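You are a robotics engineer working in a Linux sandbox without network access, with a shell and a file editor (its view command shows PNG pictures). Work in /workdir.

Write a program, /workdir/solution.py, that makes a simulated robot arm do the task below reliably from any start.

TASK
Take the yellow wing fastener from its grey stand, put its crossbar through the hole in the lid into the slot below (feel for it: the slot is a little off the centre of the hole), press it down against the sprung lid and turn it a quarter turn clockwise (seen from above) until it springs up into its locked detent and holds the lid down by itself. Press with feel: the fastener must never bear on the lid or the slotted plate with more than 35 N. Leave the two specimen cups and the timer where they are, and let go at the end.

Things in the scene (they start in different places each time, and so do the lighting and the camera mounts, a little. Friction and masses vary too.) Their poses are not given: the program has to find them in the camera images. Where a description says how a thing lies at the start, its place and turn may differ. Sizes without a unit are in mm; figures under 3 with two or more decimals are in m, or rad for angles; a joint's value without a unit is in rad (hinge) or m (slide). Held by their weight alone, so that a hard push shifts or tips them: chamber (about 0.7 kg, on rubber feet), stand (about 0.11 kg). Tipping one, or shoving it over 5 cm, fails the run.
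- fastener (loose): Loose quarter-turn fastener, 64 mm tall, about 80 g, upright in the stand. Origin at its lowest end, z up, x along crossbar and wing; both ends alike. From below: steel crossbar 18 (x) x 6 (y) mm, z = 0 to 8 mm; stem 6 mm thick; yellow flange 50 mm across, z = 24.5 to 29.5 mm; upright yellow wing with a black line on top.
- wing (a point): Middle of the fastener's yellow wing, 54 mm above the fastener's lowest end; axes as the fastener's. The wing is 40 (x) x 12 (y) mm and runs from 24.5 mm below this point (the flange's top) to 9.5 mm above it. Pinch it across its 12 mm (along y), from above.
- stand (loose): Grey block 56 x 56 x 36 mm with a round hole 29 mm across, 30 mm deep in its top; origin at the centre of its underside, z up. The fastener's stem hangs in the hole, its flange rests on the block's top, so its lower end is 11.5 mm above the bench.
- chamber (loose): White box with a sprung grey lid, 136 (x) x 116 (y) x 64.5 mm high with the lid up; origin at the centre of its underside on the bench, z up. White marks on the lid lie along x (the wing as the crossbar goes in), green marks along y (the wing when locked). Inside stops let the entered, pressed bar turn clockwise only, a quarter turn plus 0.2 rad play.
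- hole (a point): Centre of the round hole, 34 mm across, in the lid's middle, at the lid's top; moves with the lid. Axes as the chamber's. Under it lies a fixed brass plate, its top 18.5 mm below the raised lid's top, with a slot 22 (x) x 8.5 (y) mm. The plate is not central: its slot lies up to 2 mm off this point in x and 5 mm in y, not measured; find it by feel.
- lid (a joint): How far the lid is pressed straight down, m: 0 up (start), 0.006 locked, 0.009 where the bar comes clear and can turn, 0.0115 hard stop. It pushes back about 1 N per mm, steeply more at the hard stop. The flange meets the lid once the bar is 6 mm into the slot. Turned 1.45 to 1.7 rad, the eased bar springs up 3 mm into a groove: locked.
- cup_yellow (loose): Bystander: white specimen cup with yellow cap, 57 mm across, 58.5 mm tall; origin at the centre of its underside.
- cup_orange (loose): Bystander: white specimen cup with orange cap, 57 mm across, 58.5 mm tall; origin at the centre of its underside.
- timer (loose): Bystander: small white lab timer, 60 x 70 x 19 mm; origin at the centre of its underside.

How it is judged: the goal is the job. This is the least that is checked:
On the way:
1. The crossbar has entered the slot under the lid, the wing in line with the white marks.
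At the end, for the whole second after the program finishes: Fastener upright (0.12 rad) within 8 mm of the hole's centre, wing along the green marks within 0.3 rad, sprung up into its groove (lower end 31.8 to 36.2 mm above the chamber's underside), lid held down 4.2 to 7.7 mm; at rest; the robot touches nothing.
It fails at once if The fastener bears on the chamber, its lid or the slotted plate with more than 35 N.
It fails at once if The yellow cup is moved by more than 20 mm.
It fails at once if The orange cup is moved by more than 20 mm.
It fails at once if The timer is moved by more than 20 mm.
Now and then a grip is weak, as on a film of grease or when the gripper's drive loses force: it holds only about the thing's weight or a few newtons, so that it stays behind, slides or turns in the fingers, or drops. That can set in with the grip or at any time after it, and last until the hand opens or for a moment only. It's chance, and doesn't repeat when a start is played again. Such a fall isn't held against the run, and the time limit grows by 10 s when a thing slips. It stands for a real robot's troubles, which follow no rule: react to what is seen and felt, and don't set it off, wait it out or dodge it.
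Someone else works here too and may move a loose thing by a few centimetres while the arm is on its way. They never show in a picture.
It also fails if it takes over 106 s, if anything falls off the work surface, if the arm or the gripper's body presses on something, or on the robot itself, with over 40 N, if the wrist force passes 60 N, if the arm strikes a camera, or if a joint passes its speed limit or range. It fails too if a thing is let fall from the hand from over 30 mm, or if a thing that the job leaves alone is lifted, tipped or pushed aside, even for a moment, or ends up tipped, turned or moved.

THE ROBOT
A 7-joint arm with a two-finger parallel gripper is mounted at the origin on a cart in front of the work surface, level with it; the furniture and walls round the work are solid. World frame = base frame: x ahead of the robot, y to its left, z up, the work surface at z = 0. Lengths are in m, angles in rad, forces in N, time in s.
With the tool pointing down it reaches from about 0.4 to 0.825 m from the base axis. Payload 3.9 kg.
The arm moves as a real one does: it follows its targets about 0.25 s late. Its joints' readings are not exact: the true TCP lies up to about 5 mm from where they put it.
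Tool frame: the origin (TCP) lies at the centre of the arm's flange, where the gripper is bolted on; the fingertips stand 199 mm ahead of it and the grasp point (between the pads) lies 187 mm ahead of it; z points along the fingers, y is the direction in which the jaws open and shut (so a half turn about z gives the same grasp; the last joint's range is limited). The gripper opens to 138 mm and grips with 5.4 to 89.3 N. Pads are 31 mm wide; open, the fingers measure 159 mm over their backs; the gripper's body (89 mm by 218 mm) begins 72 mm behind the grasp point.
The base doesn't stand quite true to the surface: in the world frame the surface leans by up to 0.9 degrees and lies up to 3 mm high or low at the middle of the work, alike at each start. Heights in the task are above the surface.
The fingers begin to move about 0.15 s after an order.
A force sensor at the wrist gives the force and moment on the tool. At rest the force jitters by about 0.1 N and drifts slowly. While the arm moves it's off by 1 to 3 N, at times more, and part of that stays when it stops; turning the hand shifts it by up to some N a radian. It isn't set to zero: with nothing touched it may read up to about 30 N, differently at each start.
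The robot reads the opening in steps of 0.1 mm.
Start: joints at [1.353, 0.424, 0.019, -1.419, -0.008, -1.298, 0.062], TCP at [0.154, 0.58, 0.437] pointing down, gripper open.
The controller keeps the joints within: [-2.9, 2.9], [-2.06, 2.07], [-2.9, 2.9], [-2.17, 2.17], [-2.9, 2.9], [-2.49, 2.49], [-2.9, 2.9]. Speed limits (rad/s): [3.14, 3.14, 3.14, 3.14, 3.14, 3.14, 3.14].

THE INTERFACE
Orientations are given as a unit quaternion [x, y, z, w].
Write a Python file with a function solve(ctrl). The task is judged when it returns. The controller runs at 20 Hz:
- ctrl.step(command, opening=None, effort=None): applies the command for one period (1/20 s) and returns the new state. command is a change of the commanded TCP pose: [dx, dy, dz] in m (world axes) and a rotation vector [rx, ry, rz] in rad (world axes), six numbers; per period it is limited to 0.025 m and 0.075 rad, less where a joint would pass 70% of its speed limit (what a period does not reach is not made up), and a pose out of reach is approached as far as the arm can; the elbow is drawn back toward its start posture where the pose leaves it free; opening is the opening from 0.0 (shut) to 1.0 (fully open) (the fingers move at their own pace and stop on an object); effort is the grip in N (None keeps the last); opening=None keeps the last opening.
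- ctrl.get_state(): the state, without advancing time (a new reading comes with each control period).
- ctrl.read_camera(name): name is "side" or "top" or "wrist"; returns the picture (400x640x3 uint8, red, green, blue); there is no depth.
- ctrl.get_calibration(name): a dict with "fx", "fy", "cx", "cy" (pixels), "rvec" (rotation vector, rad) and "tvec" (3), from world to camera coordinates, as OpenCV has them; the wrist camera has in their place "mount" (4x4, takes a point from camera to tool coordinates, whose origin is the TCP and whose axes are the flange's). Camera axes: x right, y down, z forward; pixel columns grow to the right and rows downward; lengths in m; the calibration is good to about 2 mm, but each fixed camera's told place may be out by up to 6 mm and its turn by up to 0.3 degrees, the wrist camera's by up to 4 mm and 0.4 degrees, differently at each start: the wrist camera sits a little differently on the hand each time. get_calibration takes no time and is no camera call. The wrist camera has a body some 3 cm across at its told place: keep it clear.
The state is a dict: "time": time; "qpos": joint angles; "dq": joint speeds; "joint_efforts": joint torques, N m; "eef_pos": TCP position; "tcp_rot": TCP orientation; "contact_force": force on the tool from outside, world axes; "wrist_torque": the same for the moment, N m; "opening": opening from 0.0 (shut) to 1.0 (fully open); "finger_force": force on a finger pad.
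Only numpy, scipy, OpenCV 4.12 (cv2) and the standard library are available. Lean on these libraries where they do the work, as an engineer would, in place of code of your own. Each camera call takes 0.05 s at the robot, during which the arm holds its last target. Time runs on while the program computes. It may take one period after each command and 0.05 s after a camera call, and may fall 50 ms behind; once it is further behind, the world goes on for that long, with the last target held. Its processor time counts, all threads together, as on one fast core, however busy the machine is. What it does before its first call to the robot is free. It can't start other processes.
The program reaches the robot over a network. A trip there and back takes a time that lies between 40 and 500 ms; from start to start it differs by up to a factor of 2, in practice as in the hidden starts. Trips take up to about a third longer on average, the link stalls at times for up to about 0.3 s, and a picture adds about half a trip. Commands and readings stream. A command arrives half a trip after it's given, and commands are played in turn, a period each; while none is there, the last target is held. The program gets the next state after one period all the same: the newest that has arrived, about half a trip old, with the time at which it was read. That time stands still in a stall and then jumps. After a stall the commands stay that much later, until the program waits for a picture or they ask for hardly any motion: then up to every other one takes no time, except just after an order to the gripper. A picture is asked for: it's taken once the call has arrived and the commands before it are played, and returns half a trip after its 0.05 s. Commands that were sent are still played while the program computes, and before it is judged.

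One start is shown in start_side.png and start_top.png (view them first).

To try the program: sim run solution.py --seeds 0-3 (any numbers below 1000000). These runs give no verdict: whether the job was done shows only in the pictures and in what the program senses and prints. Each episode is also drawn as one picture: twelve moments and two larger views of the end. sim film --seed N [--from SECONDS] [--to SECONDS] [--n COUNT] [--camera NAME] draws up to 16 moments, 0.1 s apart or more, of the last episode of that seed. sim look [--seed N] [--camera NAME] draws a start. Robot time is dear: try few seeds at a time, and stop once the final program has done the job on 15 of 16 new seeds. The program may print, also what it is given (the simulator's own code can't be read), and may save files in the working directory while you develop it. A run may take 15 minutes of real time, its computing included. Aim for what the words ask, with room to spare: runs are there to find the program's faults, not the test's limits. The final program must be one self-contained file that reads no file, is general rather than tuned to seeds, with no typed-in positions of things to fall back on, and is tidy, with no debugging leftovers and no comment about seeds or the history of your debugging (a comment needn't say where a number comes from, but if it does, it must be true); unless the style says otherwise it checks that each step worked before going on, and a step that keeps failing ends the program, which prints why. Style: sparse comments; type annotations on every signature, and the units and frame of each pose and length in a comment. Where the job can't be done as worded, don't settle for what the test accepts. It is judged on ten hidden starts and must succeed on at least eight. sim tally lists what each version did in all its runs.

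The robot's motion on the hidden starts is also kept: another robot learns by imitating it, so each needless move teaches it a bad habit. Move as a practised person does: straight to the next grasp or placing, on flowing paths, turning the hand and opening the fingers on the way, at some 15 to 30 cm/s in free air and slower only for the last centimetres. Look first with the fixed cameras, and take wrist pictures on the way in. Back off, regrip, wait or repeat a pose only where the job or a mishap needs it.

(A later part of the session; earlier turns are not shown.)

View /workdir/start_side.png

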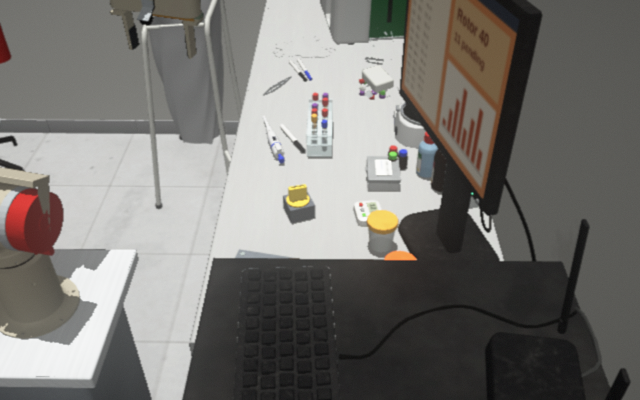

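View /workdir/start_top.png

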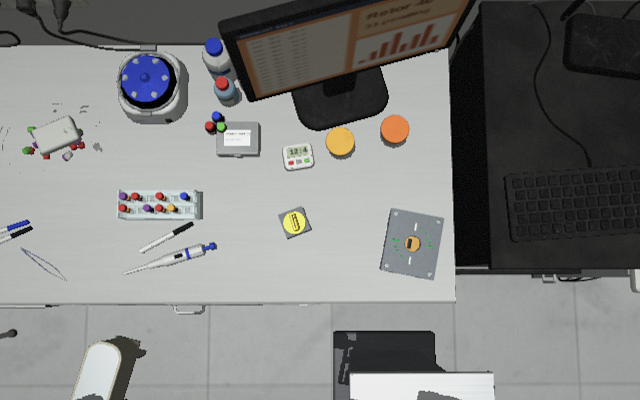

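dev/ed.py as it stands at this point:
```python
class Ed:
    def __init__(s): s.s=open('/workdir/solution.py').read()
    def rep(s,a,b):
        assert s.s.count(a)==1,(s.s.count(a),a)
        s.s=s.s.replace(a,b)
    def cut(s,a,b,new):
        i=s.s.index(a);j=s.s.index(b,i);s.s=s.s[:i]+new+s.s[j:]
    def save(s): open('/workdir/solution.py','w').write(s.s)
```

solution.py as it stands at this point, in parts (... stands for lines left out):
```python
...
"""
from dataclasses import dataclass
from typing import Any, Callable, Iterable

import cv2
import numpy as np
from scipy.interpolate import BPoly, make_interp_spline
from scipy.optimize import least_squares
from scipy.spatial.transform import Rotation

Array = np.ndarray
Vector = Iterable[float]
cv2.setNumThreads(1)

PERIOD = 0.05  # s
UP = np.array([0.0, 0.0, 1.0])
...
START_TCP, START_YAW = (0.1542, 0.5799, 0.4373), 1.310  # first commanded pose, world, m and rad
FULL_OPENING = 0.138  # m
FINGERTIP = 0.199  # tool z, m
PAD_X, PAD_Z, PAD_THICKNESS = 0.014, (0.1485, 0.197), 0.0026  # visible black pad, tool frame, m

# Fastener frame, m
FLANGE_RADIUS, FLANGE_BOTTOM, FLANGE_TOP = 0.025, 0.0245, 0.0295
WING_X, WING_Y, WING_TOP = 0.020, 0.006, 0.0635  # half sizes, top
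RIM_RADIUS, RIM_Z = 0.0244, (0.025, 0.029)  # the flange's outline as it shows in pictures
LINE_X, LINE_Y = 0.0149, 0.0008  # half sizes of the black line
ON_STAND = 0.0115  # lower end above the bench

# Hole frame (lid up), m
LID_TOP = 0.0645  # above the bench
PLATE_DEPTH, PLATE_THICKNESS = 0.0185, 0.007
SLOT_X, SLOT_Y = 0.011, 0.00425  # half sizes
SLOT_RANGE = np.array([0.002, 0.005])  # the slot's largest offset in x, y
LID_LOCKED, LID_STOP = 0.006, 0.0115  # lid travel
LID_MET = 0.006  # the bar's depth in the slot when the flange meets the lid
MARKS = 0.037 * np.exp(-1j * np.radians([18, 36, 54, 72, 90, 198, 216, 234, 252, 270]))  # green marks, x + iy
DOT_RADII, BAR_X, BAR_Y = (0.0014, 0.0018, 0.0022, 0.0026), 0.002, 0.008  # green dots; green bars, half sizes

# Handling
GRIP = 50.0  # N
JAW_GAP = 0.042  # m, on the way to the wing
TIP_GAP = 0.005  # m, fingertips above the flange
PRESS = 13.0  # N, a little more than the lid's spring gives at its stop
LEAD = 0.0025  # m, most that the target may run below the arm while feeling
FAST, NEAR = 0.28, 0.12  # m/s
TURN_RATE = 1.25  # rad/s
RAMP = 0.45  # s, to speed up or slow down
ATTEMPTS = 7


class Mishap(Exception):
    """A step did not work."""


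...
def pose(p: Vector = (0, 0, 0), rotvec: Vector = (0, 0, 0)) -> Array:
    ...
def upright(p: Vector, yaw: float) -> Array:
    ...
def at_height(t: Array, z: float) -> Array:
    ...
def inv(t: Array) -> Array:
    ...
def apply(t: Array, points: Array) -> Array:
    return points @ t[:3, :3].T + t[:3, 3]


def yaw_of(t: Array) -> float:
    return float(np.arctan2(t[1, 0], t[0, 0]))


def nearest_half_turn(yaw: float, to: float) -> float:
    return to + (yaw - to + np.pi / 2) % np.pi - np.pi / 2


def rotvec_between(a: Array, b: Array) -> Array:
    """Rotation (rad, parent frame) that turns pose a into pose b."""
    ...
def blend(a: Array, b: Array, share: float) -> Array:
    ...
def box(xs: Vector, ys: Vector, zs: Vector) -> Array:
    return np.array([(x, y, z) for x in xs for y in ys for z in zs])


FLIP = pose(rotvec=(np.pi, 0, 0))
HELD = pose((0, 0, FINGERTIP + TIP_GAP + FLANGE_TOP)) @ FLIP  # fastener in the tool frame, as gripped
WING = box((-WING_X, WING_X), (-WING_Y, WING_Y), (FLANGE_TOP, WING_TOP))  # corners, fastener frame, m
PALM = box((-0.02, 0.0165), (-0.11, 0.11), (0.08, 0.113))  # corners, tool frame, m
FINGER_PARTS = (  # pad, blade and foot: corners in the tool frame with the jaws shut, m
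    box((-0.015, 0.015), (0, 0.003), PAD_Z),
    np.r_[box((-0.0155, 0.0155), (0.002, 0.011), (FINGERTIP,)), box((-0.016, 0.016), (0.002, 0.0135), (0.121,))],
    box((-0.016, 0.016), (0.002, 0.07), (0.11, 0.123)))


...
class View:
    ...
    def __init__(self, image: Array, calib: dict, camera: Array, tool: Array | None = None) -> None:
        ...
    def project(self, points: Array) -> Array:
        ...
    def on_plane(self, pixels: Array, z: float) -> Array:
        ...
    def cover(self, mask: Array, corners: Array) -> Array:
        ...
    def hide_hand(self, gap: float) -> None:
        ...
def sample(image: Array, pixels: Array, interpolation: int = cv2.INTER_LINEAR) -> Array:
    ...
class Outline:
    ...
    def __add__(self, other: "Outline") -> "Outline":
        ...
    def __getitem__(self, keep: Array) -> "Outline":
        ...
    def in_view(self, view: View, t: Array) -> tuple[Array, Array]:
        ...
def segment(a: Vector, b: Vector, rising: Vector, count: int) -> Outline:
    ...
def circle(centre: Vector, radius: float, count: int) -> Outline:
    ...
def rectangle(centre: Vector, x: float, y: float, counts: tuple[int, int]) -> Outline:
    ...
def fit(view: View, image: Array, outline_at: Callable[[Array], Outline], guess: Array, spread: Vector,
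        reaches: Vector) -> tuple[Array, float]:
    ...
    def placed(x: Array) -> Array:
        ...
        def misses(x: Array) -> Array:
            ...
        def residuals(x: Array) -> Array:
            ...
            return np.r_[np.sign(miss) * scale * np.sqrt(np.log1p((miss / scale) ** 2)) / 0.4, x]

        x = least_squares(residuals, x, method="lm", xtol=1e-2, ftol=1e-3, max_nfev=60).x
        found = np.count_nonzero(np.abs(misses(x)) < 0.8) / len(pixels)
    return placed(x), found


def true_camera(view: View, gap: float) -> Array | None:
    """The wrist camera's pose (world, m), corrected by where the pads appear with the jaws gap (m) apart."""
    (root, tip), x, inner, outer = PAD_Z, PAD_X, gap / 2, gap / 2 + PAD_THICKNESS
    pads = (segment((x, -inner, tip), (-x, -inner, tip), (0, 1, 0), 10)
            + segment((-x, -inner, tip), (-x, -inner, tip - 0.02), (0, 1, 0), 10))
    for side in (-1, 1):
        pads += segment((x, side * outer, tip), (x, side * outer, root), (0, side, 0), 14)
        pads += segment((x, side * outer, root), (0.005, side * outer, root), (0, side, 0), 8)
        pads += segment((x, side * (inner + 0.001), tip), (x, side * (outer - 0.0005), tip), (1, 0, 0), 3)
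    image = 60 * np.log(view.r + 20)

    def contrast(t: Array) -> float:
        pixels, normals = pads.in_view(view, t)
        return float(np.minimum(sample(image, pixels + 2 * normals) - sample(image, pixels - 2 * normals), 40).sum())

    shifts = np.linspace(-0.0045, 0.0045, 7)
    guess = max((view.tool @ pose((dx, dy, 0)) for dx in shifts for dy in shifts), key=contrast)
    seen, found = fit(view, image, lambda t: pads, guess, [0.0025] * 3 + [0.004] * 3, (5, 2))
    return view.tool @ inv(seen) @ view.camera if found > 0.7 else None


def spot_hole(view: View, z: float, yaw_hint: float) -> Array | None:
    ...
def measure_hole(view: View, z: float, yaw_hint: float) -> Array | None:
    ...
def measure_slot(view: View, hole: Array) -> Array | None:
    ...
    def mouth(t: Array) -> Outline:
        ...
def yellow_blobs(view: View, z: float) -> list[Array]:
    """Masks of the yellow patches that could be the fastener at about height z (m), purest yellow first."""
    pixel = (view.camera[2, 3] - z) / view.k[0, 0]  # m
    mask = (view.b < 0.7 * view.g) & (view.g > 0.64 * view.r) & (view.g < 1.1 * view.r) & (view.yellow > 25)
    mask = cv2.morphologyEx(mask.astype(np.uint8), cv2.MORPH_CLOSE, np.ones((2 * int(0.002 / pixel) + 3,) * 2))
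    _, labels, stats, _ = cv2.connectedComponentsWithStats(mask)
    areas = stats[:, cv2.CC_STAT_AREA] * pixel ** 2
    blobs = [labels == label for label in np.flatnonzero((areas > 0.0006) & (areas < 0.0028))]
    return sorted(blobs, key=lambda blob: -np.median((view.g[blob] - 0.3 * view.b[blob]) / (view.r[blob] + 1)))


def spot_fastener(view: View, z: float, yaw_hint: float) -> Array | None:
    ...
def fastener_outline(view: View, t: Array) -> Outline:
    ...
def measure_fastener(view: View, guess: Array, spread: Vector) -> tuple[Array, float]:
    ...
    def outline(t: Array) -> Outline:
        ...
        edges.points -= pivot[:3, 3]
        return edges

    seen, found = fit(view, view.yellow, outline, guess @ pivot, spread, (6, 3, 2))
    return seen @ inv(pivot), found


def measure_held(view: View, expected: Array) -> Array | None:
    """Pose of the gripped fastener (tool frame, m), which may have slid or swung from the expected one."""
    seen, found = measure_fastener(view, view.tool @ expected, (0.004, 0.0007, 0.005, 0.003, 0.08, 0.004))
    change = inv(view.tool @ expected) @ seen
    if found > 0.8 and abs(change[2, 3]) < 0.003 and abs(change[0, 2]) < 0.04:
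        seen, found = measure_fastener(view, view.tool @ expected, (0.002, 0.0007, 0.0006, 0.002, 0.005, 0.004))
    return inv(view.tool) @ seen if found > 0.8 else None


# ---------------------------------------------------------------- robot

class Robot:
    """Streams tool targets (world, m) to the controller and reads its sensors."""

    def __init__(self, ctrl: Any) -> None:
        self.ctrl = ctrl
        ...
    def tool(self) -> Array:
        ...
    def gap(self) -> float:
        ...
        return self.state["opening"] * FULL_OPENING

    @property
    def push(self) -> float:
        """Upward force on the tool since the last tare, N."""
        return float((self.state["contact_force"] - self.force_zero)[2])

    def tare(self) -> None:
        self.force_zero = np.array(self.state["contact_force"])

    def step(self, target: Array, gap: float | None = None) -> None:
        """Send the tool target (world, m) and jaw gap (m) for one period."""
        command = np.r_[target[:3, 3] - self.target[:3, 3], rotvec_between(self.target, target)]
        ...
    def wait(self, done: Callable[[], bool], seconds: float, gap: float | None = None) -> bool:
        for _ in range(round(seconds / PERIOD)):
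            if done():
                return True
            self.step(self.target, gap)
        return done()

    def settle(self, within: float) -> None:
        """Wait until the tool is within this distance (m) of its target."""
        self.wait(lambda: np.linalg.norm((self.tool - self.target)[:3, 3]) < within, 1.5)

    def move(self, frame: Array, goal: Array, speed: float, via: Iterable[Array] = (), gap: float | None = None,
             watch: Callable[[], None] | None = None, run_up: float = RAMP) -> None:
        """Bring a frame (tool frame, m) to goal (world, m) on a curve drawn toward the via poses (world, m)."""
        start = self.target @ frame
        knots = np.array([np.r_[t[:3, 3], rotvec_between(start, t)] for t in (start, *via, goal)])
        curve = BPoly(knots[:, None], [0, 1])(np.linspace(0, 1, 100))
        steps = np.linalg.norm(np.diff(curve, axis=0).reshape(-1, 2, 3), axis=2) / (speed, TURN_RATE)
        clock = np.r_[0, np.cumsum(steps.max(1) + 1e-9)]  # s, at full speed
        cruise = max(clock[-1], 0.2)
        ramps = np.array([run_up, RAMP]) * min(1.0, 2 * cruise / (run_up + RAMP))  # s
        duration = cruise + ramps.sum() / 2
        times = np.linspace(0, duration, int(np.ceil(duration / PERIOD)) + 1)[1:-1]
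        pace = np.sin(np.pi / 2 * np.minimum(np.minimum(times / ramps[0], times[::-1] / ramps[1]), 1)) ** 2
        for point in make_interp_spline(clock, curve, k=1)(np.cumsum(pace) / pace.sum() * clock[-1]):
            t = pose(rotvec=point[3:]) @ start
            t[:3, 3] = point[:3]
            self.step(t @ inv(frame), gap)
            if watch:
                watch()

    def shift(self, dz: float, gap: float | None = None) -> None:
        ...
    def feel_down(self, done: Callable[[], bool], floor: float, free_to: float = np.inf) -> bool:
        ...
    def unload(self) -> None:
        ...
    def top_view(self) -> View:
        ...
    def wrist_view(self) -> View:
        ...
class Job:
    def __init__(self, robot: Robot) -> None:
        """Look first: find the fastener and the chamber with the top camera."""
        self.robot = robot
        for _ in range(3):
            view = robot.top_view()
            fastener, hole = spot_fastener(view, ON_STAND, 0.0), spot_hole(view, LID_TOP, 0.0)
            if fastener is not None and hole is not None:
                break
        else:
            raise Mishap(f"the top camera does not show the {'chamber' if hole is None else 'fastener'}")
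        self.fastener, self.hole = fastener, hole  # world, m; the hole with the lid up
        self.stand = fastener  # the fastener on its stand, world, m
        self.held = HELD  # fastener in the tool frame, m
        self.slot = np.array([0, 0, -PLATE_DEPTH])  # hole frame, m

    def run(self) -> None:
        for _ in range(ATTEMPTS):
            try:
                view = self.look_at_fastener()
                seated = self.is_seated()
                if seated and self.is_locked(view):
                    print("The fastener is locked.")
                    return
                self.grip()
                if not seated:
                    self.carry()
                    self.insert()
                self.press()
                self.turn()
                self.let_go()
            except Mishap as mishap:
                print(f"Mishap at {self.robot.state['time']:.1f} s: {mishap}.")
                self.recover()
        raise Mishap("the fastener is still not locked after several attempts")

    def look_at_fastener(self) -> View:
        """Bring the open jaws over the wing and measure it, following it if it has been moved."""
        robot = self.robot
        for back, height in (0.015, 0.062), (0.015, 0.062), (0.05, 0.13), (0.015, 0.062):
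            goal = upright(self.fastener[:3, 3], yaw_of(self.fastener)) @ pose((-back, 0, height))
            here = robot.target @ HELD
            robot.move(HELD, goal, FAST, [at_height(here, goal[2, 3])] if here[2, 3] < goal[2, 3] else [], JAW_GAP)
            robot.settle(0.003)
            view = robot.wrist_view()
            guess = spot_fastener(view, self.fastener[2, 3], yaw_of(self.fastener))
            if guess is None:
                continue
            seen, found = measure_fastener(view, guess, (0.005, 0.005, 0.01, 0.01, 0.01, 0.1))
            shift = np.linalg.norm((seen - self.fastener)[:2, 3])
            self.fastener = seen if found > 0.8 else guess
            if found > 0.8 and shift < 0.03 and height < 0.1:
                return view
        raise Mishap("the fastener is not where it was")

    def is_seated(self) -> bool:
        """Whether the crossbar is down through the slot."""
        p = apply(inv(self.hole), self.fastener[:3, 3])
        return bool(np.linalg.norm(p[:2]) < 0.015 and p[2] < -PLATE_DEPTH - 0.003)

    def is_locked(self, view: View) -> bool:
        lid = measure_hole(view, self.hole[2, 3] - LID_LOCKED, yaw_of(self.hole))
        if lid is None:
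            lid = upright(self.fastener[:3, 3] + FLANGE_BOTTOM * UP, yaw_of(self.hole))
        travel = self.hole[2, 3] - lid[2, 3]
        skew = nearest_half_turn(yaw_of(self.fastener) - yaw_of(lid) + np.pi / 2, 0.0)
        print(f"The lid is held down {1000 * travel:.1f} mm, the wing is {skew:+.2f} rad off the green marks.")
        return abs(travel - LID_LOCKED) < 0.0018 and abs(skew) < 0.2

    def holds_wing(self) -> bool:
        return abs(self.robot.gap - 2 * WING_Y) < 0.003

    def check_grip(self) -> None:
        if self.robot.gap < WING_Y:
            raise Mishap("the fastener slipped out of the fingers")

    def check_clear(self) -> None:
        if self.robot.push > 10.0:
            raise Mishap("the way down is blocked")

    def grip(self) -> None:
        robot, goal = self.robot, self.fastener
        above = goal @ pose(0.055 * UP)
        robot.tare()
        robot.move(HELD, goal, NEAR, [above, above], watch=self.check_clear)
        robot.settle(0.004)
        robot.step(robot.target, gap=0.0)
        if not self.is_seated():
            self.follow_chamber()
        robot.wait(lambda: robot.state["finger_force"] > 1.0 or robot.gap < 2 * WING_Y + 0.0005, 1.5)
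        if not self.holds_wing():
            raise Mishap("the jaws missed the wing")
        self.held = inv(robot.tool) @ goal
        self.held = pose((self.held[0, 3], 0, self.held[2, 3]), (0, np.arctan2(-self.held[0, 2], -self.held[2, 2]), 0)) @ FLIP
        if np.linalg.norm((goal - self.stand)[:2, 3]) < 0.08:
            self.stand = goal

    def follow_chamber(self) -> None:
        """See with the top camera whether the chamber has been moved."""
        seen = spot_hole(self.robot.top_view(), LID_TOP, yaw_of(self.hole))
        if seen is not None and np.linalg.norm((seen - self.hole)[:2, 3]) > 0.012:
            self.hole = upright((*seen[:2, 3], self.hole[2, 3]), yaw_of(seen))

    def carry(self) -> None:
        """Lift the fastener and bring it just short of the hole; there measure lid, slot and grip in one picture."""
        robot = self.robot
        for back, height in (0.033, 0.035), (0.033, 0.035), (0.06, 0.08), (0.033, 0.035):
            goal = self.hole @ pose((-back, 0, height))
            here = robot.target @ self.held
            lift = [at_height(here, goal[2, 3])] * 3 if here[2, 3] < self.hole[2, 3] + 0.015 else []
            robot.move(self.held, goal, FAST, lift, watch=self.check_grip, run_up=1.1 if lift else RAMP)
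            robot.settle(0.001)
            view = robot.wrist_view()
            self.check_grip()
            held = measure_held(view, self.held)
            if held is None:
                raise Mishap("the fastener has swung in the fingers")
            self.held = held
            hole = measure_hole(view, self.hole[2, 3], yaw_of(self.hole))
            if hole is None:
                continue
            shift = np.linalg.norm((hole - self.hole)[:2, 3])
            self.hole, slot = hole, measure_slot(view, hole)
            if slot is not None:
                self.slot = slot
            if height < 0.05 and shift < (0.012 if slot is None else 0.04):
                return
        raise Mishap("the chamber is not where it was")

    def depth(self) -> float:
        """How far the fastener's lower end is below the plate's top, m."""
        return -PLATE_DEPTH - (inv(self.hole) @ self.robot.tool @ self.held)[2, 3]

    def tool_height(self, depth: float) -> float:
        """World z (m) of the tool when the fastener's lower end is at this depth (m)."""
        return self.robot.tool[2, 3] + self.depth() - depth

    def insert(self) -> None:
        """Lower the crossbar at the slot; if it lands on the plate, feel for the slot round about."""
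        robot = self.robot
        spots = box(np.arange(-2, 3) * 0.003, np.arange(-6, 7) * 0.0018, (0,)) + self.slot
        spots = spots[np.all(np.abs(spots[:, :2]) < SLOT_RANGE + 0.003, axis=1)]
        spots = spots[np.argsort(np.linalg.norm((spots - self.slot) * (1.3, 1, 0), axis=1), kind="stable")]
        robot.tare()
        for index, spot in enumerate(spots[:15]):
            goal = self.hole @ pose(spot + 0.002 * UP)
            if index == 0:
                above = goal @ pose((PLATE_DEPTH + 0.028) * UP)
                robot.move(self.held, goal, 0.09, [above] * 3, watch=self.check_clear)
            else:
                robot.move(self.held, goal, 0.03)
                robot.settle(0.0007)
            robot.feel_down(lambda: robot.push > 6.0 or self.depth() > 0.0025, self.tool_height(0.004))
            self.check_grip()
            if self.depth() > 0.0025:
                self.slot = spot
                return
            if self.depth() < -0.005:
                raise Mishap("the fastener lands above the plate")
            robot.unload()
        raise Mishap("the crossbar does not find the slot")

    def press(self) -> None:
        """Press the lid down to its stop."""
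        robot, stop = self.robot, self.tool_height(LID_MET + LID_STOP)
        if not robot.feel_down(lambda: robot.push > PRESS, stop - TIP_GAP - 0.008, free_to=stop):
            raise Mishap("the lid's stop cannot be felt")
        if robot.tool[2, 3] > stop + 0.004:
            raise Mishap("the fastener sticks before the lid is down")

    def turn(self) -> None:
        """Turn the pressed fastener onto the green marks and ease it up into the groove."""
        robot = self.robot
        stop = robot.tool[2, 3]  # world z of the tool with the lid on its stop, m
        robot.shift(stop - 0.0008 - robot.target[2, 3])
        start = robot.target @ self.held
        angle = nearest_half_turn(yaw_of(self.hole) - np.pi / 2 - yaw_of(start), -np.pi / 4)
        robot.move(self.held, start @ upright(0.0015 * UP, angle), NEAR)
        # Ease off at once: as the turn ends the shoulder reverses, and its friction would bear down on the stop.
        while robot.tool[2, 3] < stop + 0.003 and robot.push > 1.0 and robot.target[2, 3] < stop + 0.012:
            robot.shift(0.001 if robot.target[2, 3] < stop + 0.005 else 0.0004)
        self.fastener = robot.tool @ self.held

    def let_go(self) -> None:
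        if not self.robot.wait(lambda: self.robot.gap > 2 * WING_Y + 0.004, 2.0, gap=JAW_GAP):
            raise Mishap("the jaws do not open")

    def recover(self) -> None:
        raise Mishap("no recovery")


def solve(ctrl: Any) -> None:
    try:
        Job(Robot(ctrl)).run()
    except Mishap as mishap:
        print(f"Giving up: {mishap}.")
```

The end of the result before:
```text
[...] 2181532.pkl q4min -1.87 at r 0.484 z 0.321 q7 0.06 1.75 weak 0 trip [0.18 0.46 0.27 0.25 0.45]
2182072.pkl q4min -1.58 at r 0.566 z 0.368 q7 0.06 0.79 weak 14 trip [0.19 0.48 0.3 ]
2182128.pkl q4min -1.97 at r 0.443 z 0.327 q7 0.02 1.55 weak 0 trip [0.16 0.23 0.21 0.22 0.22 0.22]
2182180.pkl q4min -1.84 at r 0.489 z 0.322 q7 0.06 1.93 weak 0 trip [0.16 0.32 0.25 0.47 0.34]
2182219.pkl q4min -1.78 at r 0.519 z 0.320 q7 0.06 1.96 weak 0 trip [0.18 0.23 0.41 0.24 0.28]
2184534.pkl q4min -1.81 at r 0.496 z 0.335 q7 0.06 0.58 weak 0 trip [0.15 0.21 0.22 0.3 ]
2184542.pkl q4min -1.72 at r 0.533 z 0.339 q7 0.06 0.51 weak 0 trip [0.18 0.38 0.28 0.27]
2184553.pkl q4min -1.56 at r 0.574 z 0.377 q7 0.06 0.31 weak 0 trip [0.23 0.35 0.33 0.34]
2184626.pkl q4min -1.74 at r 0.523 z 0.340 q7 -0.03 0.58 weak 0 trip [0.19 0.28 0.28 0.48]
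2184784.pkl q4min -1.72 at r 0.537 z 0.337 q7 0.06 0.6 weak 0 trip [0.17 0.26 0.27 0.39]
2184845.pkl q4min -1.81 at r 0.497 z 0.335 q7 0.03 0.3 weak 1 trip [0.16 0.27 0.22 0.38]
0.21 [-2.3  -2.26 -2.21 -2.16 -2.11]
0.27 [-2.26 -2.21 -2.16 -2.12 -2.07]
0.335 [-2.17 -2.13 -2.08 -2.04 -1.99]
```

```bash
cd /workdir; cat > dev/e4.py <<'E'
from ed import Ed
e=Ed()
e.rep("from scipy.optimize import least_squares","from scipy.optimize import least_squares, minimize")
e.rep("ON_STAND = 0.0115  # lower end above the bench","FLANGE_MIDDLE = (FLANGE_BOTTOM + FLANGE_TOP) / 2\nON_STAND = 0.0115  # lower end above the bench")
e.rep("LID_TOP = 0.0645  # above the bench","LID_TOP, LID_X, LID_Y = 0.0645, 0.068, 0.058  # above the bench; half sizes")
e.rep("TIP_GAP = 0.005 ","TIP_GAP = 0.004 ")
e.rep("ATTEMPTS = 7","ATTEMPTS = 8")
e.rep("def nearest_half_turn",'''def tilt_of(t: Array) -> float:
    """Angle (rad) between a pose's z and the vertical."""
    return float(np.arccos(np.clip(t[2, 2], -1, 1)))


def nearest_half_turn''')
e.rep("PALM = box",'''FLANGE = np.array([(RIM_RADIUS * np.cos(a), RIM_RADIUS * np.sin(a), z)  # fastener frame, m
                   for a in np.arange(24) * np.pi / 12 for z in (FLANGE_BOTTOM, FLANGE_TOP)])
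CROSSBAR = box((-0.009, 0.009), (-0.003, 0.003), (0, 0.008))  # corners, fastener frame, m
PALM = box''')
e.rep("def true_camera",'''def best_match(view: View, image: Array, outline: Outline, guesses: list[Array]) -> Array:
    """The guess (world pose, m) whose outline lies on the most contrast."""
    def contrast(t: Array) -> float:
        pixels, normals = outline.in_view(view, t)
        rise = sample(image, pixels + 1.5 * normals) - sample(image, pixels - 1.5 * normals)
        return float(np.minimum(rise, 40)[sample(view.hidden, pixels, cv2.INTER_NEAREST) == 0].sum())

    return max(guesses, key=contrast)


def true_camera''')
e.cut("\n    def contrast(t: Array) -> float:\n        pixels, normals = pads","    seen, found = fit(view, image, lambda t: pads",'''    shifts = np.linspace(-0.005, 0.005, 9)
    guess = best_match(view, image, pads, [view.tool @ pose(shift) for shift in box(shifts, shifts, (0,))])
''')
e.rep("return view.tool @ inv(seen) @ view.camera if found > 0.7 else None","return view.tool @ inv(seen) @ view.camera if found > 0.55 else None")
e.rep("(areas < 0.0028))]","(areas < 0.0032))]")
e.cut("def measure_held","# ---------------------------------------------------------------- robot",'''def measure_standing(view: View, z: float, yaw_hint: float) -> tuple[Array | None, bool]:
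    """Pose (world, m) of the upright or leaning fastener, lower end near height z (m), and whether it is exact."""
    guess = spot_fastener(view, z, yaw_hint)
    if guess is None:
        return None, False
    seen, found = measure_fastener(view, guess, (0.005, 0.005, 0.01, 0.01, 0.01, 0.1))
    if found < 0.85:
        leans = np.linspace(-0.32, 0.32, 9)
        guesses = [guess @ pose((dx, 0, WING_TOP + dz), lean) @ pose(-WING_TOP * UP)
                   for lean in box(leans, leans, (0,)) for dx, _, dz in box((-0.004, 0, 0.004), (0,), (0, 0.012))]
        seen = best_match(view, view.yellow, fastener_outline(view, guess), guesses)
        seen, found = measure_fastener(view, seen, (0.005, 0.005, 0.015, 0.1, 0.1, 0.1))
    return (seen, True) if found > 0.75 else (guess, False)


def measure_held(view: View, expected: Array) -> Array | None:
    """Pose of the gripped fastener (tool frame, m), which may have slid or swung from the expected one."""
    guess, loose = view.tool @ expected, (0.004, 0.0007, 0.008, 0.003, 0.1, 0.004)
    seen, found = measure_fastener(view, guess, loose)
    change = inv(guess) @ seen
    if found > 0.8 and abs(change[2, 3]) < 0.003 and abs(change[0, 2]) < 0.04:
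        seen, found = measure_fastener(view, guess, (0.002, 0.0007, 0.0006, 0.002, 0.005, 0.004))
    elif found < 0.9:
        slips = box(np.linspace(-0.012, 0.012, 13), np.linspace(-0.4, 0.4, 11), (0, -0.008, -0.016, -0.024))
        guesses = [guess @ pose((dx, 0, WING_TOP + dz), (0, swing, 0)) @ pose(-WING_TOP * UP)
                   for dx, swing, dz in slips]
        seen = best_match(view, view.yellow, fastener_outline(view, guess), guesses)
        seen, found = measure_fastener(view, seen, loose)
    return inv(view.tool) @ seen if found > 0.75 else None


def lying(x: float, y: float, heading: float, tilt: float, floor: float) -> Array:
    """Pose (world, m) of the fastener with its flange at x, y, tilted toward heading, resting at height floor."""
    t = upright((x, y, 0), heading + np.pi / 2) @ pose(rotvec=(tilt, 0, 0)) @ pose(-FLANGE_MIDDLE * UP)
    return pose((floor - apply(t, np.r_[FLANGE, WING, CROSSBAR])[:, 2].min()) * UP) @ t


def measure_fallen(view: View, hole: Array) -> Array | None:
    """Pose (world, m) of the fastener lying on the bench or the lid, from its yellow silhouette."""
    best, best_misfit = None, 0.3
    for blob in yellow_blobs(view, hole[2, 3] - 0.02)[:3]:
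        blob = blob & (view.b < 0.3 * view.g) & (view.hidden == 0)
        if blob.sum() < 300:
            continue
        x0, y0, width, height = cv2.boundingRect(blob.astype(np.uint8))
        window = np.s_[max(y0 - 25, 0):y0 + height + 25, max(x0 - 25, 0):x0 + width + 25]
        middle = np.argwhere(blob).mean(0)[None, ::-1]
        on_lid = np.all(np.abs(apply(inv(hole), view.on_plane(middle, hole[2, 3] + 0.02))[0, :2]) < (LID_X, LID_Y))
        floor = hole[2, 3] - (0.0 if on_lid else LID_TOP)
        x, y, _ = view.on_plane(middle, floor + 0.022)[0]

        def placed(p: Array) -> Array:
            return lying(x + 0.02 * p[0], y + 0.02 * p[1], p[2], p[3], floor)

        def misfit(p: Array) -> float:
            t = placed(p)
            drawn = view.cover(view.cover(np.zeros_like(view.hidden), apply(t, FLANGE)), apply(t, WING))[window]
            drawn = (drawn > 0) & (view.hidden[window] == 0)
            return np.count_nonzero(drawn ^ blob[window]) / np.count_nonzero(blob[window])

        starts = [min((np.array([-0.4 * np.cos(h), -0.4 * np.sin(h), h, tilt]) for h in np.arange(24) * np.pi / 12),
                      key=misfit) for tilt in (0.84, 1.45, 2.08)]
        for start in starts:
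            result = minimize(misfit, start, method="Nelder-Mead",
                              options={"initial_simplex": start + 0.15 * np.eye(5, 4), "maxfev": 120})
            if result.fun < best_misfit and tilt_of(placed(result.x)) > 0.45:
                best, best_misfit = placed(result.x), result.fun
    return best


''')
e.cut("    def settle(self","    def move(self",'''    def settle(self, within: float) -> None:
        """Wait in free air until the tool is within this distance (m) of its target, or as near as it can reach."""
        def miss() -> float:
            return float(np.linalg.norm((self.tool - self.target)[:3, 3]))

        if not self.wait(lambda: miss() < within, 1.5) and miss() > 0.005:
            self.target = self.tool

''')
e.rep("    def tare(self)",'''    @property
    def grips_firmly(self) -> bool:
        return self.state["finger_force"] > GRIP / 3

    def tare(self)''')
i=e.s.index("    def run(self)");e.s=e.s[:i]+'''    def run(self) -> None:
        for _ in range(ATTEMPTS):
            try:
                view = self.look_at_fastener()
                if view is None:
                    self.right_fallen()
                    continue
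                seated = self.is_seated()
                if seated and self.is_locked(view):
                    print("The fastener is locked.")
                    return
                self.grip()
                if not seated:
                    self.carry()
                    self.insert()
                self.press()
                self.turn()
                self.let_go()
            except Mishap as mishap:
                print(f"Mishap at {self.robot.state['time']:.1f} s: {mishap}.")
                self.recover()
        raise Mishap(f"the fastener is still not locked after {ATTEMPTS} attempts")

    # -- checks

    def depth(self) -> float:
        """How far the held fastener's lower end is below the plate's top, m."""
        return -PLATE_DEPTH - (inv(self.hole) @ self.robot.tool @ self.held)[2, 3]

    def tool_height(self, depth: float) -> float:
        """World z (m) of the tool when the held fastener is at this depth (m)."""
        return self.robot.tool[2, 3] + self.depth() - depth

    def is_seated(self) -> bool:
        """Whether the crossbar is down through the slot."""
        p = apply(inv(self.hole), self.fastener[:3, 3])
        return bool(np.linalg.norm(p[:2]) < 0.03 and -0.04 < p[2] < -PLATE_DEPTH - 0.003)

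    def is_locked(self, view: View) -> bool:
        lid = measure_hole(view, self.hole[2, 3] - LID_LOCKED, yaw_of(self.hole))
        if lid is None:
            lid = at_height(self.hole, self.fastener[2, 3] + FLANGE_BOTTOM)
        travel = self.hole[2, 3] - lid[2, 3]
        skew = nearest_half_turn(yaw_of(self.fastener) - yaw_of(lid) + np.pi / 2, 0.0)
        self.hole = at_height(lid, self.hole[2, 3])
        print(f"The lid is held down {1000 * travel:.1f} mm, the wing is {skew:+.2f} rad off the green marks.")
        return abs(travel - LID_LOCKED) < 0.0018 and abs(skew) < 0.2

    def check_grip(self) -> None:
        if self.robot.gap < WING_Y:
            raise Mishap("the fastener slipped out of the fingers")

    def check_firm(self) -> None:
        if not self.robot.grips_firmly:
            raise Mishap("the grip is weak")

    def check_clear(self) -> None:
        if self.robot.push > 10.0:
            raise Mishap("the way down is blocked")

    # -- steps

    def hover(self, goal: Array, gap: float) -> View:
        """Bring the empty hand to where it would hold a fastener at goal (world, m), and take a picture."""
        robot = self.robot
        here = robot.target @ HELD
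        robot.move(HELD, goal, FAST, [at_height(here, goal[2, 3])] * 2 if here[2, 3] < goal[2, 3] else [], gap)
        robot.settle(0.003)
        return robot.wrist_view()

    def look_at_fastener(self) -> View | None:
        """Measure the standing fastener from just above, following it if it has been moved; None if it is not there."""
        far = False
        for _ in range(4):
            offset = (-0.05, 0, 0.13) if far else (-0.015, 0, 0.062)
            view = self.hover(upright(self.fastener[:3, 3], yaw_of(self.fastener)) @ pose(offset), JAW_GAP)
            seen, exact = measure_standing(view, self.fastener[2, 3], yaw_of(self.fastener))
            if not exact and (far or self.dropped):
                return None
            if seen is not None:
                shift, self.fastener = np.linalg.norm((seen - self.fastener)[:2, 3]), seen
                if exact and not far and shift < 0.035:
                    self.dropped = False
                    return view
            far = seen is None
        return None

    def grip(self) -> None:
        robot, goal = self.robot, self.fastener
        robot.tare()
        robot.move(HELD, goal, NEAR, [goal @ pose(0.055 * UP)] * 2, watch=self.check_clear)
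        robot.settle(0.004)
        robot.step(robot.target, gap=0.0)
        if np.linalg.norm((goal - self.hole)[:2, 3]) > LID_X:
            self.stand = upright(goal[:3, 3], yaw_of(goal))
            self.follow_chamber()
        robot.wait(lambda: robot.grips_firmly or robot.gap < 2 * WING_Y + 0.0005, 1.5)
        if abs(robot.gap - 2 * WING_Y) > 0.004 and not robot.wait(lambda: abs(robot.gap - 2 * WING_Y) < 0.004, 0.3):
            raise Mishap("the jaws missed the wing")
        x, _, z = (inv(robot.tool) @ goal)[:3, 3]
        self.held = pose((x, 0, z)) @ FLIP

    def follow_chamber(self) -> None:
        """See with the top camera, while the jaws close, whether the chamber has been moved."""
        seen = spot_hole(self.robot.top_view(), LID_TOP, yaw_of(self.hole))
        if seen is not None and np.linalg.norm((seen - self.hole)[:2, 3]) > 0.015:
            self.hole = at_height(seen, self.hole[2, 3])

    def carry(self) -> None:
        """Lift the fastener and bring it just short of the hole; there measure lid, slot and grip in one picture."""
        robot, far = self.robot, False
        picked_at = self.fastener[2, 3]

        def watch() -> None:
            self.check_grip()
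            if (robot.target @ self.held)[2, 3] < picked_at + 0.03 and robot.gap < 2 * WING_Y + 0.001:
                self.check_firm()

        for _ in range(4):
            goal = self.hole @ pose((-0.06, 0, 0.08) if far else (-0.033, 0, 0.035))
            here = robot.target @ self.held
            lift = [at_height(here, goal[2, 3])] * 3 if here[2, 3] < self.hole[2, 3] else []
            robot.move(self.held, goal, FAST, lift, watch=watch, run_up=1.1 if lift else RAMP)
            robot.settle(0.001)
            view = robot.wrist_view()
            self.check_grip()
            held = measure_held(view, self.held)
            if held is None:
                raise Mishap("the fastener cannot be made out in the fingers")
            self.held = held
            if tilt_of(held @ FLIP) > 0.15:
                raise Mishap("the fastener has swung in the fingers")
            hole = measure_hole(view, self.hole[2, 3], yaw_of(self.hole))
            if hole is not None:
                shift, slot = np.linalg.norm((hole - self.hole)[:2, 3]), measure_slot(view, hole)
                self.hole, self.slot = hole, self.slot if slot is None else slot
                if not far and shift < (0.012 if slot is None else 0.04):
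                    return
            far = hole is None
        raise Mishap("the chamber is not where it was")

    def insert(self) -> None:
        """Lower the crossbar at the slot; if it lands on the plate, feel for the slot round about."""
        robot, entered = self.robot, 0.0035  # depth that counts as in the slot, m
        spots = box(np.arange(-2, 3) * 0.003, np.arange(-6, 7) * 0.0018, (0,)) + self.slot
        spots = spots[np.all(np.abs(spots[:, :2]) < SLOT_RANGE + 0.003, axis=1)]
        spots = spots[np.argsort(np.linalg.norm((spots - self.slot) * (1.3, 1, 0), axis=1), kind="stable")]
        robot.tare()
        for index, spot in enumerate(spots[:12]):
            goal = self.hole @ pose(spot + 0.002 * UP)
            if index == 0:
                robot.move(self.held, goal, 0.09, [goal @ pose((PLATE_DEPTH + 0.028) * UP)] * 3, watch=self.check_clear)
            else:
                robot.move(self.held, goal, 0.03)
                robot.settle(0.0007)
            robot.feel_down(lambda: robot.push > 6.0 or self.depth() > entered, self.tool_height(2 * entered))
            self.check_grip()
            if self.depth() > entered:
                self.slot = spot
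                return
            if self.depth() < -0.005:
                raise Mishap("the fastener lands above the plate")
            robot.unload()
        raise Mishap("the crossbar does not find the slot")

    def press(self) -> None:
        """Press the lid down to its stop."""
        robot, stop = self.robot, self.tool_height(LID_MET + LID_STOP)
        slack = self.held[2, 3] - FINGERTIP - FLANGE_TOP  # how far the wing could slide up between the pads, m
        felt = robot.feel_down(lambda: robot.push > PRESS or not robot.grips_firmly, stop - slack - 0.006, stop)
        self.check_firm()
        if not felt:
            raise Mishap("the lid's stop cannot be felt")
        if robot.tool[2, 3] > stop + 0.004:
            raise Mishap("the fastener sticks before the lid is down")

    def turn(self) -> None:
        """Turn the pressed fastener onto the green marks and ease it up into the groove."""
        robot = self.robot
        stop = robot.tool[2, 3]  # world z of the tool with the lid on its stop, m
        robot.shift(stop - 0.0006 - robot.target[2, 3])
        start = robot.target @ self.held

        def watch() -> None:
            if np.linalg.norm(rotvec_between(start, robot.tool @ self.held)) < 0.3 and robot.push < 7.0:
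                raise Mishap("the lid has come up before the bar is under the plate")
            if robot.gap > 2 * WING_Y + 0.004:
                raise Mishap("the wing pries the jaws open")

        angle = nearest_half_turn(yaw_of(self.hole) - np.pi / 2 - yaw_of(start), -np.pi / 4)
        robot.move(self.held, start @ upright(0.0015 * UP, angle), NEAR, watch=watch)
        # Ease off at once: as the turn ends the shoulder reverses, and its friction would bear down on the stop.
        while robot.tool[2, 3] < stop + 0.003 and robot.push > 1.0 and robot.target[2, 3] < stop + 0.012:
            robot.shift(0.001 if robot.target[2, 3] < stop + 0.005 else 0.0004)
        robot.wait(lambda: np.linalg.norm(rotvec_between(robot.tool, robot.target)) < 0.08, 0.5)
        self.fastener = robot.tool @ self.held

    def let_go(self, gap: float = JAW_GAP) -> None:
        robot, clear = self.robot, min(self.robot.gap + 0.004, gap - 0.002)
        robot.step(robot.target, gap)
        if not robot.wait(lambda: robot.gap > clear, 2.0):
            raise Mishap("the jaws do not open")

    # -- mishaps

    def recover(self) -> None:
        """Leave the hand empty and clear, and self.fastener where the fastener most likely is."""
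        robot = self.robot
        now = robot.tool @ self.held
        at_hole, at_stand = (np.linalg.norm((now - place)[:2, 3]) for place in (self.hole, self.stand))
        if not WING_Y < robot.gap < JAW_GAP - 0.005:
            if robot.gap < WING_Y:
                self.dropped = True
                self.fastener = self.hole @ pose(self.slot) if at_hole < at_stand else self.stand
            if robot.gap < WING_Y or robot.push > 3.0:
                robot.move(HELD, pose(0.02 * UP) @ robot.target @ HELD, NEAR, gap=JAW_GAP)
        elif at_hole < 0.015 and self.depth() > 0.003:
            if robot.push > 3.0:
                robot.unload()
            self.fastener = robot.tool @ self.held
            self.let_go()
        elif at_stand < 0.01 and now[2, 3] < self.stand[2, 3] + 0.005:
            self.fastener = self.stand
            self.let_go()
        else:
            self.put_on_stand(self.stand, 0.0, JAW_GAP)

    def put_on_stand(self, goal: Array, clearance: float, gap: float) -> None:
        """Lower the held fastener to within clearance (m) of goal (world, m) on the stand; open to gap (m)."""
        robot = self.robot
        travel_height = self.hole[2, 3] + 0.04
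        here = robot.target @ self.held
        robot.move(self.held, at_height(goal, self.stand[2, 3] + FLANGE_BOTTOM + 0.02), FAST / 2,
                   [at_height(t, travel_height) for t in (here, here, here, goal, goal)], run_up=0.9)
        robot.settle(0.002)
        robot.tare()
        for offset in (0, 0), (0.006, 0), (-0.006, 0), (0, 0.006), (0, -0.006):
            robot.move(self.held, goal @ pose((*offset, FLANGE_BOTTOM + 0.005)), 0.05)
            floor = (pose(clearance * UP) @ goal @ inv(self.held))[2, 3]
            robot.feel_down(lambda: robot.push > 4.0, floor)
            if (robot.tool @ self.held)[2, 3] < goal[2, 3] + FLANGE_BOTTOM - 0.005:
                break
            robot.unload()
        self.fastener, self.dropped = self.stand, True
        self.let_go(gap)

    def right_fallen(self) -> None:
        """Pick the fallen fastener up by its flange and turn it toward upright by leaning the hand.

        Lying wing up it goes straight onto the stand; lying wing down it is first laid wing up on the lid.
        """
        robot, wide = self.robot, 2 * FLANGE_RADIUS + 0.016  # jaw gap, m
        between = (self.stand[:3, 3] + self.hole[:3, 3]) / 2
        fallen = None
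        for back in (0.01, 0.09):
            view = self.hover(upright((between[0] - back, between[1], self.hole[2, 3] + 0.1), 0.0), FULL_OPENING)
            hole = measure_hole(view, self.hole[2, 3], yaw_of(self.hole))
            self.hole = self.hole if hole is None else upright(hole[:3, 3], yaw_of(hole))
            standing, exact = measure_standing(view, self.stand[2, 3], 0.0)
            if exact:
                self.fastener = standing
                return
            fallen = measure_fallen(view, self.hole)
            if fallen is not None:
                break
        else:
            raise Mishap("the fallen fastener is nowhere to be seen")

        def grasp() -> Array:
            """Where HELD is (world, m) when the fingertips reach 6 mm below the flange's middle."""
            heading, bearing = np.arctan2(fallen[1, 2], fallen[0, 2]), np.arctan2(fallen[1, 3], fallen[0, 3])
            yaw = heading if np.cos(heading - bearing) > -0.7 else nearest_half_turn(heading, bearing)
            return upright(apply(fallen, FLANGE_MIDDLE * UP) - (0.006 + TIP_GAP + FLANGE_TOP) * UP, yaw)

        closer = measure_fallen(self.hover(grasp() @ pose((-0.02, 0, 0.085)), wide + 0.02), self.hole)
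        fallen = fallen if closer is None else closer
        goal = grasp()
        robot.tare()
        robot.move(HELD, goal, 0.07, [goal @ pose(0.08 * UP)] * 3, wide, watch=self.check_clear)
        robot.settle(0.002)
        robot.step(robot.target, gap=0.0)
        robot.wait(lambda: robot.grips_firmly, 1.5)
        self.held = inv(robot.tool) @ fallen
        if abs(robot.gap - 2 * FLANGE_RADIUS) > 0.005:
            print("The jaws missed the fallen fastener's flange.")
            self.let_go(wide)
            return

        # The hand leans over the free strip between stand and chamber.
        strip = np.arctan2(*(self.stand - self.hole)[1::-1, 3])
        wing_up = tilt_of(fallen) < 1.15
        heading = strip if wing_up else strip - np.pi
        high = at_height(fallen, self.hole[2, 3] + 0.06)
        turn = (heading + np.pi - (yaw_of(fallen) - np.pi / 2 - yaw_of(goal))) % (2 * np.pi) - np.pi
        turn = (turn - strip / 4 + np.pi) % (2 * np.pi) - np.pi + strip / 4 - yaw_of(goal)
        halfway = high.copy()
        halfway[:3, :3] = (upright((0, 0, 0), turn / 2) @ fallen)[:3, :3]
        halfway[:2, 3] = between[:2]
        robot.move(self.held, halfway, FAST / 2, [high] * 2, run_up=0.9)
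        self.check_grip()
        if wing_up:
            self.put_on_stand(upright(self.stand[:3, 3], heading + np.pi / 2), 0.013, wide)
        else:
            side = 1 if np.linalg.norm(self.hole[:2, 3]) < 0.48 else -1
            x, y, _ = apply(self.hole, np.array([side * 0.038, 0, 0]))
            goal = lying(x, y, heading, 0.92, self.hole[2, 3])
            robot.move(self.held, pose(0.012 * UP) @ goal, FAST / 2, [pose(0.07 * UP) @ goal] * 2)
            robot.settle(0.002)
            robot.tare()
            robot.feel_down(lambda: robot.push > 3.0, (goal @ inv(self.held))[2, 3] - 0.003)
            self.let_go(wide)
        robot.move(HELD, pose(0.07 * UP) @ robot.target @ HELD, NEAR)


def solve(ctrl: Any) -> None:
    try:
        Job(Robot(ctrl)).run()
    except Mishap as mishap:
        print(f"Giving up: {mishap}.")
'''
e.rep("  # hole frame, m\n\n    def run","  # hole frame, m\n        self.dropped = False  # whether the fastener may have fallen over\n\n    def run")
e.save()
E
python3 dev/e4.py
cat > dev/t3.py <<'E'
import sys,pickle,time,glob;sys.path.insert(0,'.')
from solution import *
np.set_printoptions(precision=1,suppress=True,linewidth=160)
def T(s): return pose(s['eef_pos'],Rotation.from_quat(s['tcp_rot']).as_rotvec())
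out=[]
for f in sorted(glob.glob('dev/r/2184*')):
    cal,log,pics,ev=pickle.load(open(f,'rb'));w=cal['wrist'];p=pics[1];t=T(p[3])
    mount=inv(t)@true_camera(View(p[1],w,t@w['mount'],t),p[3]['opening']*.138);p=pics[-1];t=T(p[3]);v=View(p[1],w,t@mount,t);v.hide_hand(p[3]['opening']*.138)
    h=measure_hole(v,.069,0);t0=time.process_time();st=measure_standing(v,.013,0)[1];t1=time.process_time();F=measure_fallen(v,h);print(h[:3,3]*1e3,st,t1-t0,time.process_time()-t1,None if F is None else(F[:3,3]*1e3,np.degrees(tilt_of(F))))
    im=p[1][...,::-1].copy()
    if F is not None:
        for B in(FLANGE,WING,CROSSBAR): cv2.polylines(im,[cv2.convexHull(v.project(apply(F,B)).round().astype('i4'))],True,(0,0,255))
    out.append(im)
cv2.imwrite('dev/y.png',np.vstack([np.hstack(out[:3]),np.hstack(out[3:])]))
E
python3 dev/t3.py
```

View /workdir/dev/y.png

```text
[472.9 182.5  68.6] False 0.009602944000000058 0.16692595300000002 (array([453.6, 196.5, 108.9]), np.float64(123.83874543134915))
[495.1 130.1  69.7] False 0.23154044299999965 0.3230774310000002 (array([645.4, 209.3,   7. ]), np.float64(38.188976313716815))
[579.6  17.4  69.6] False 0.23365684399999997 0.16355876899999977 (array([576.5, 245.1,  33.5]), np.float64(98.10188799641163))
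[447.6 180.   68.6] False 0.013109465999999959 0.16850771500000006 None
[521.9  28.5  70.7] False 0.015969806999999836 0.15913761100000023 (array([446.3, 142. ,  37.4]), np.float64(104.96511416059435))
[535.9  -2.   69.4] False 0.019519117999999835 0.30933550899999984 (array([690.9, 250.3,  14. ]), np.float64(60.39885298363834))
```

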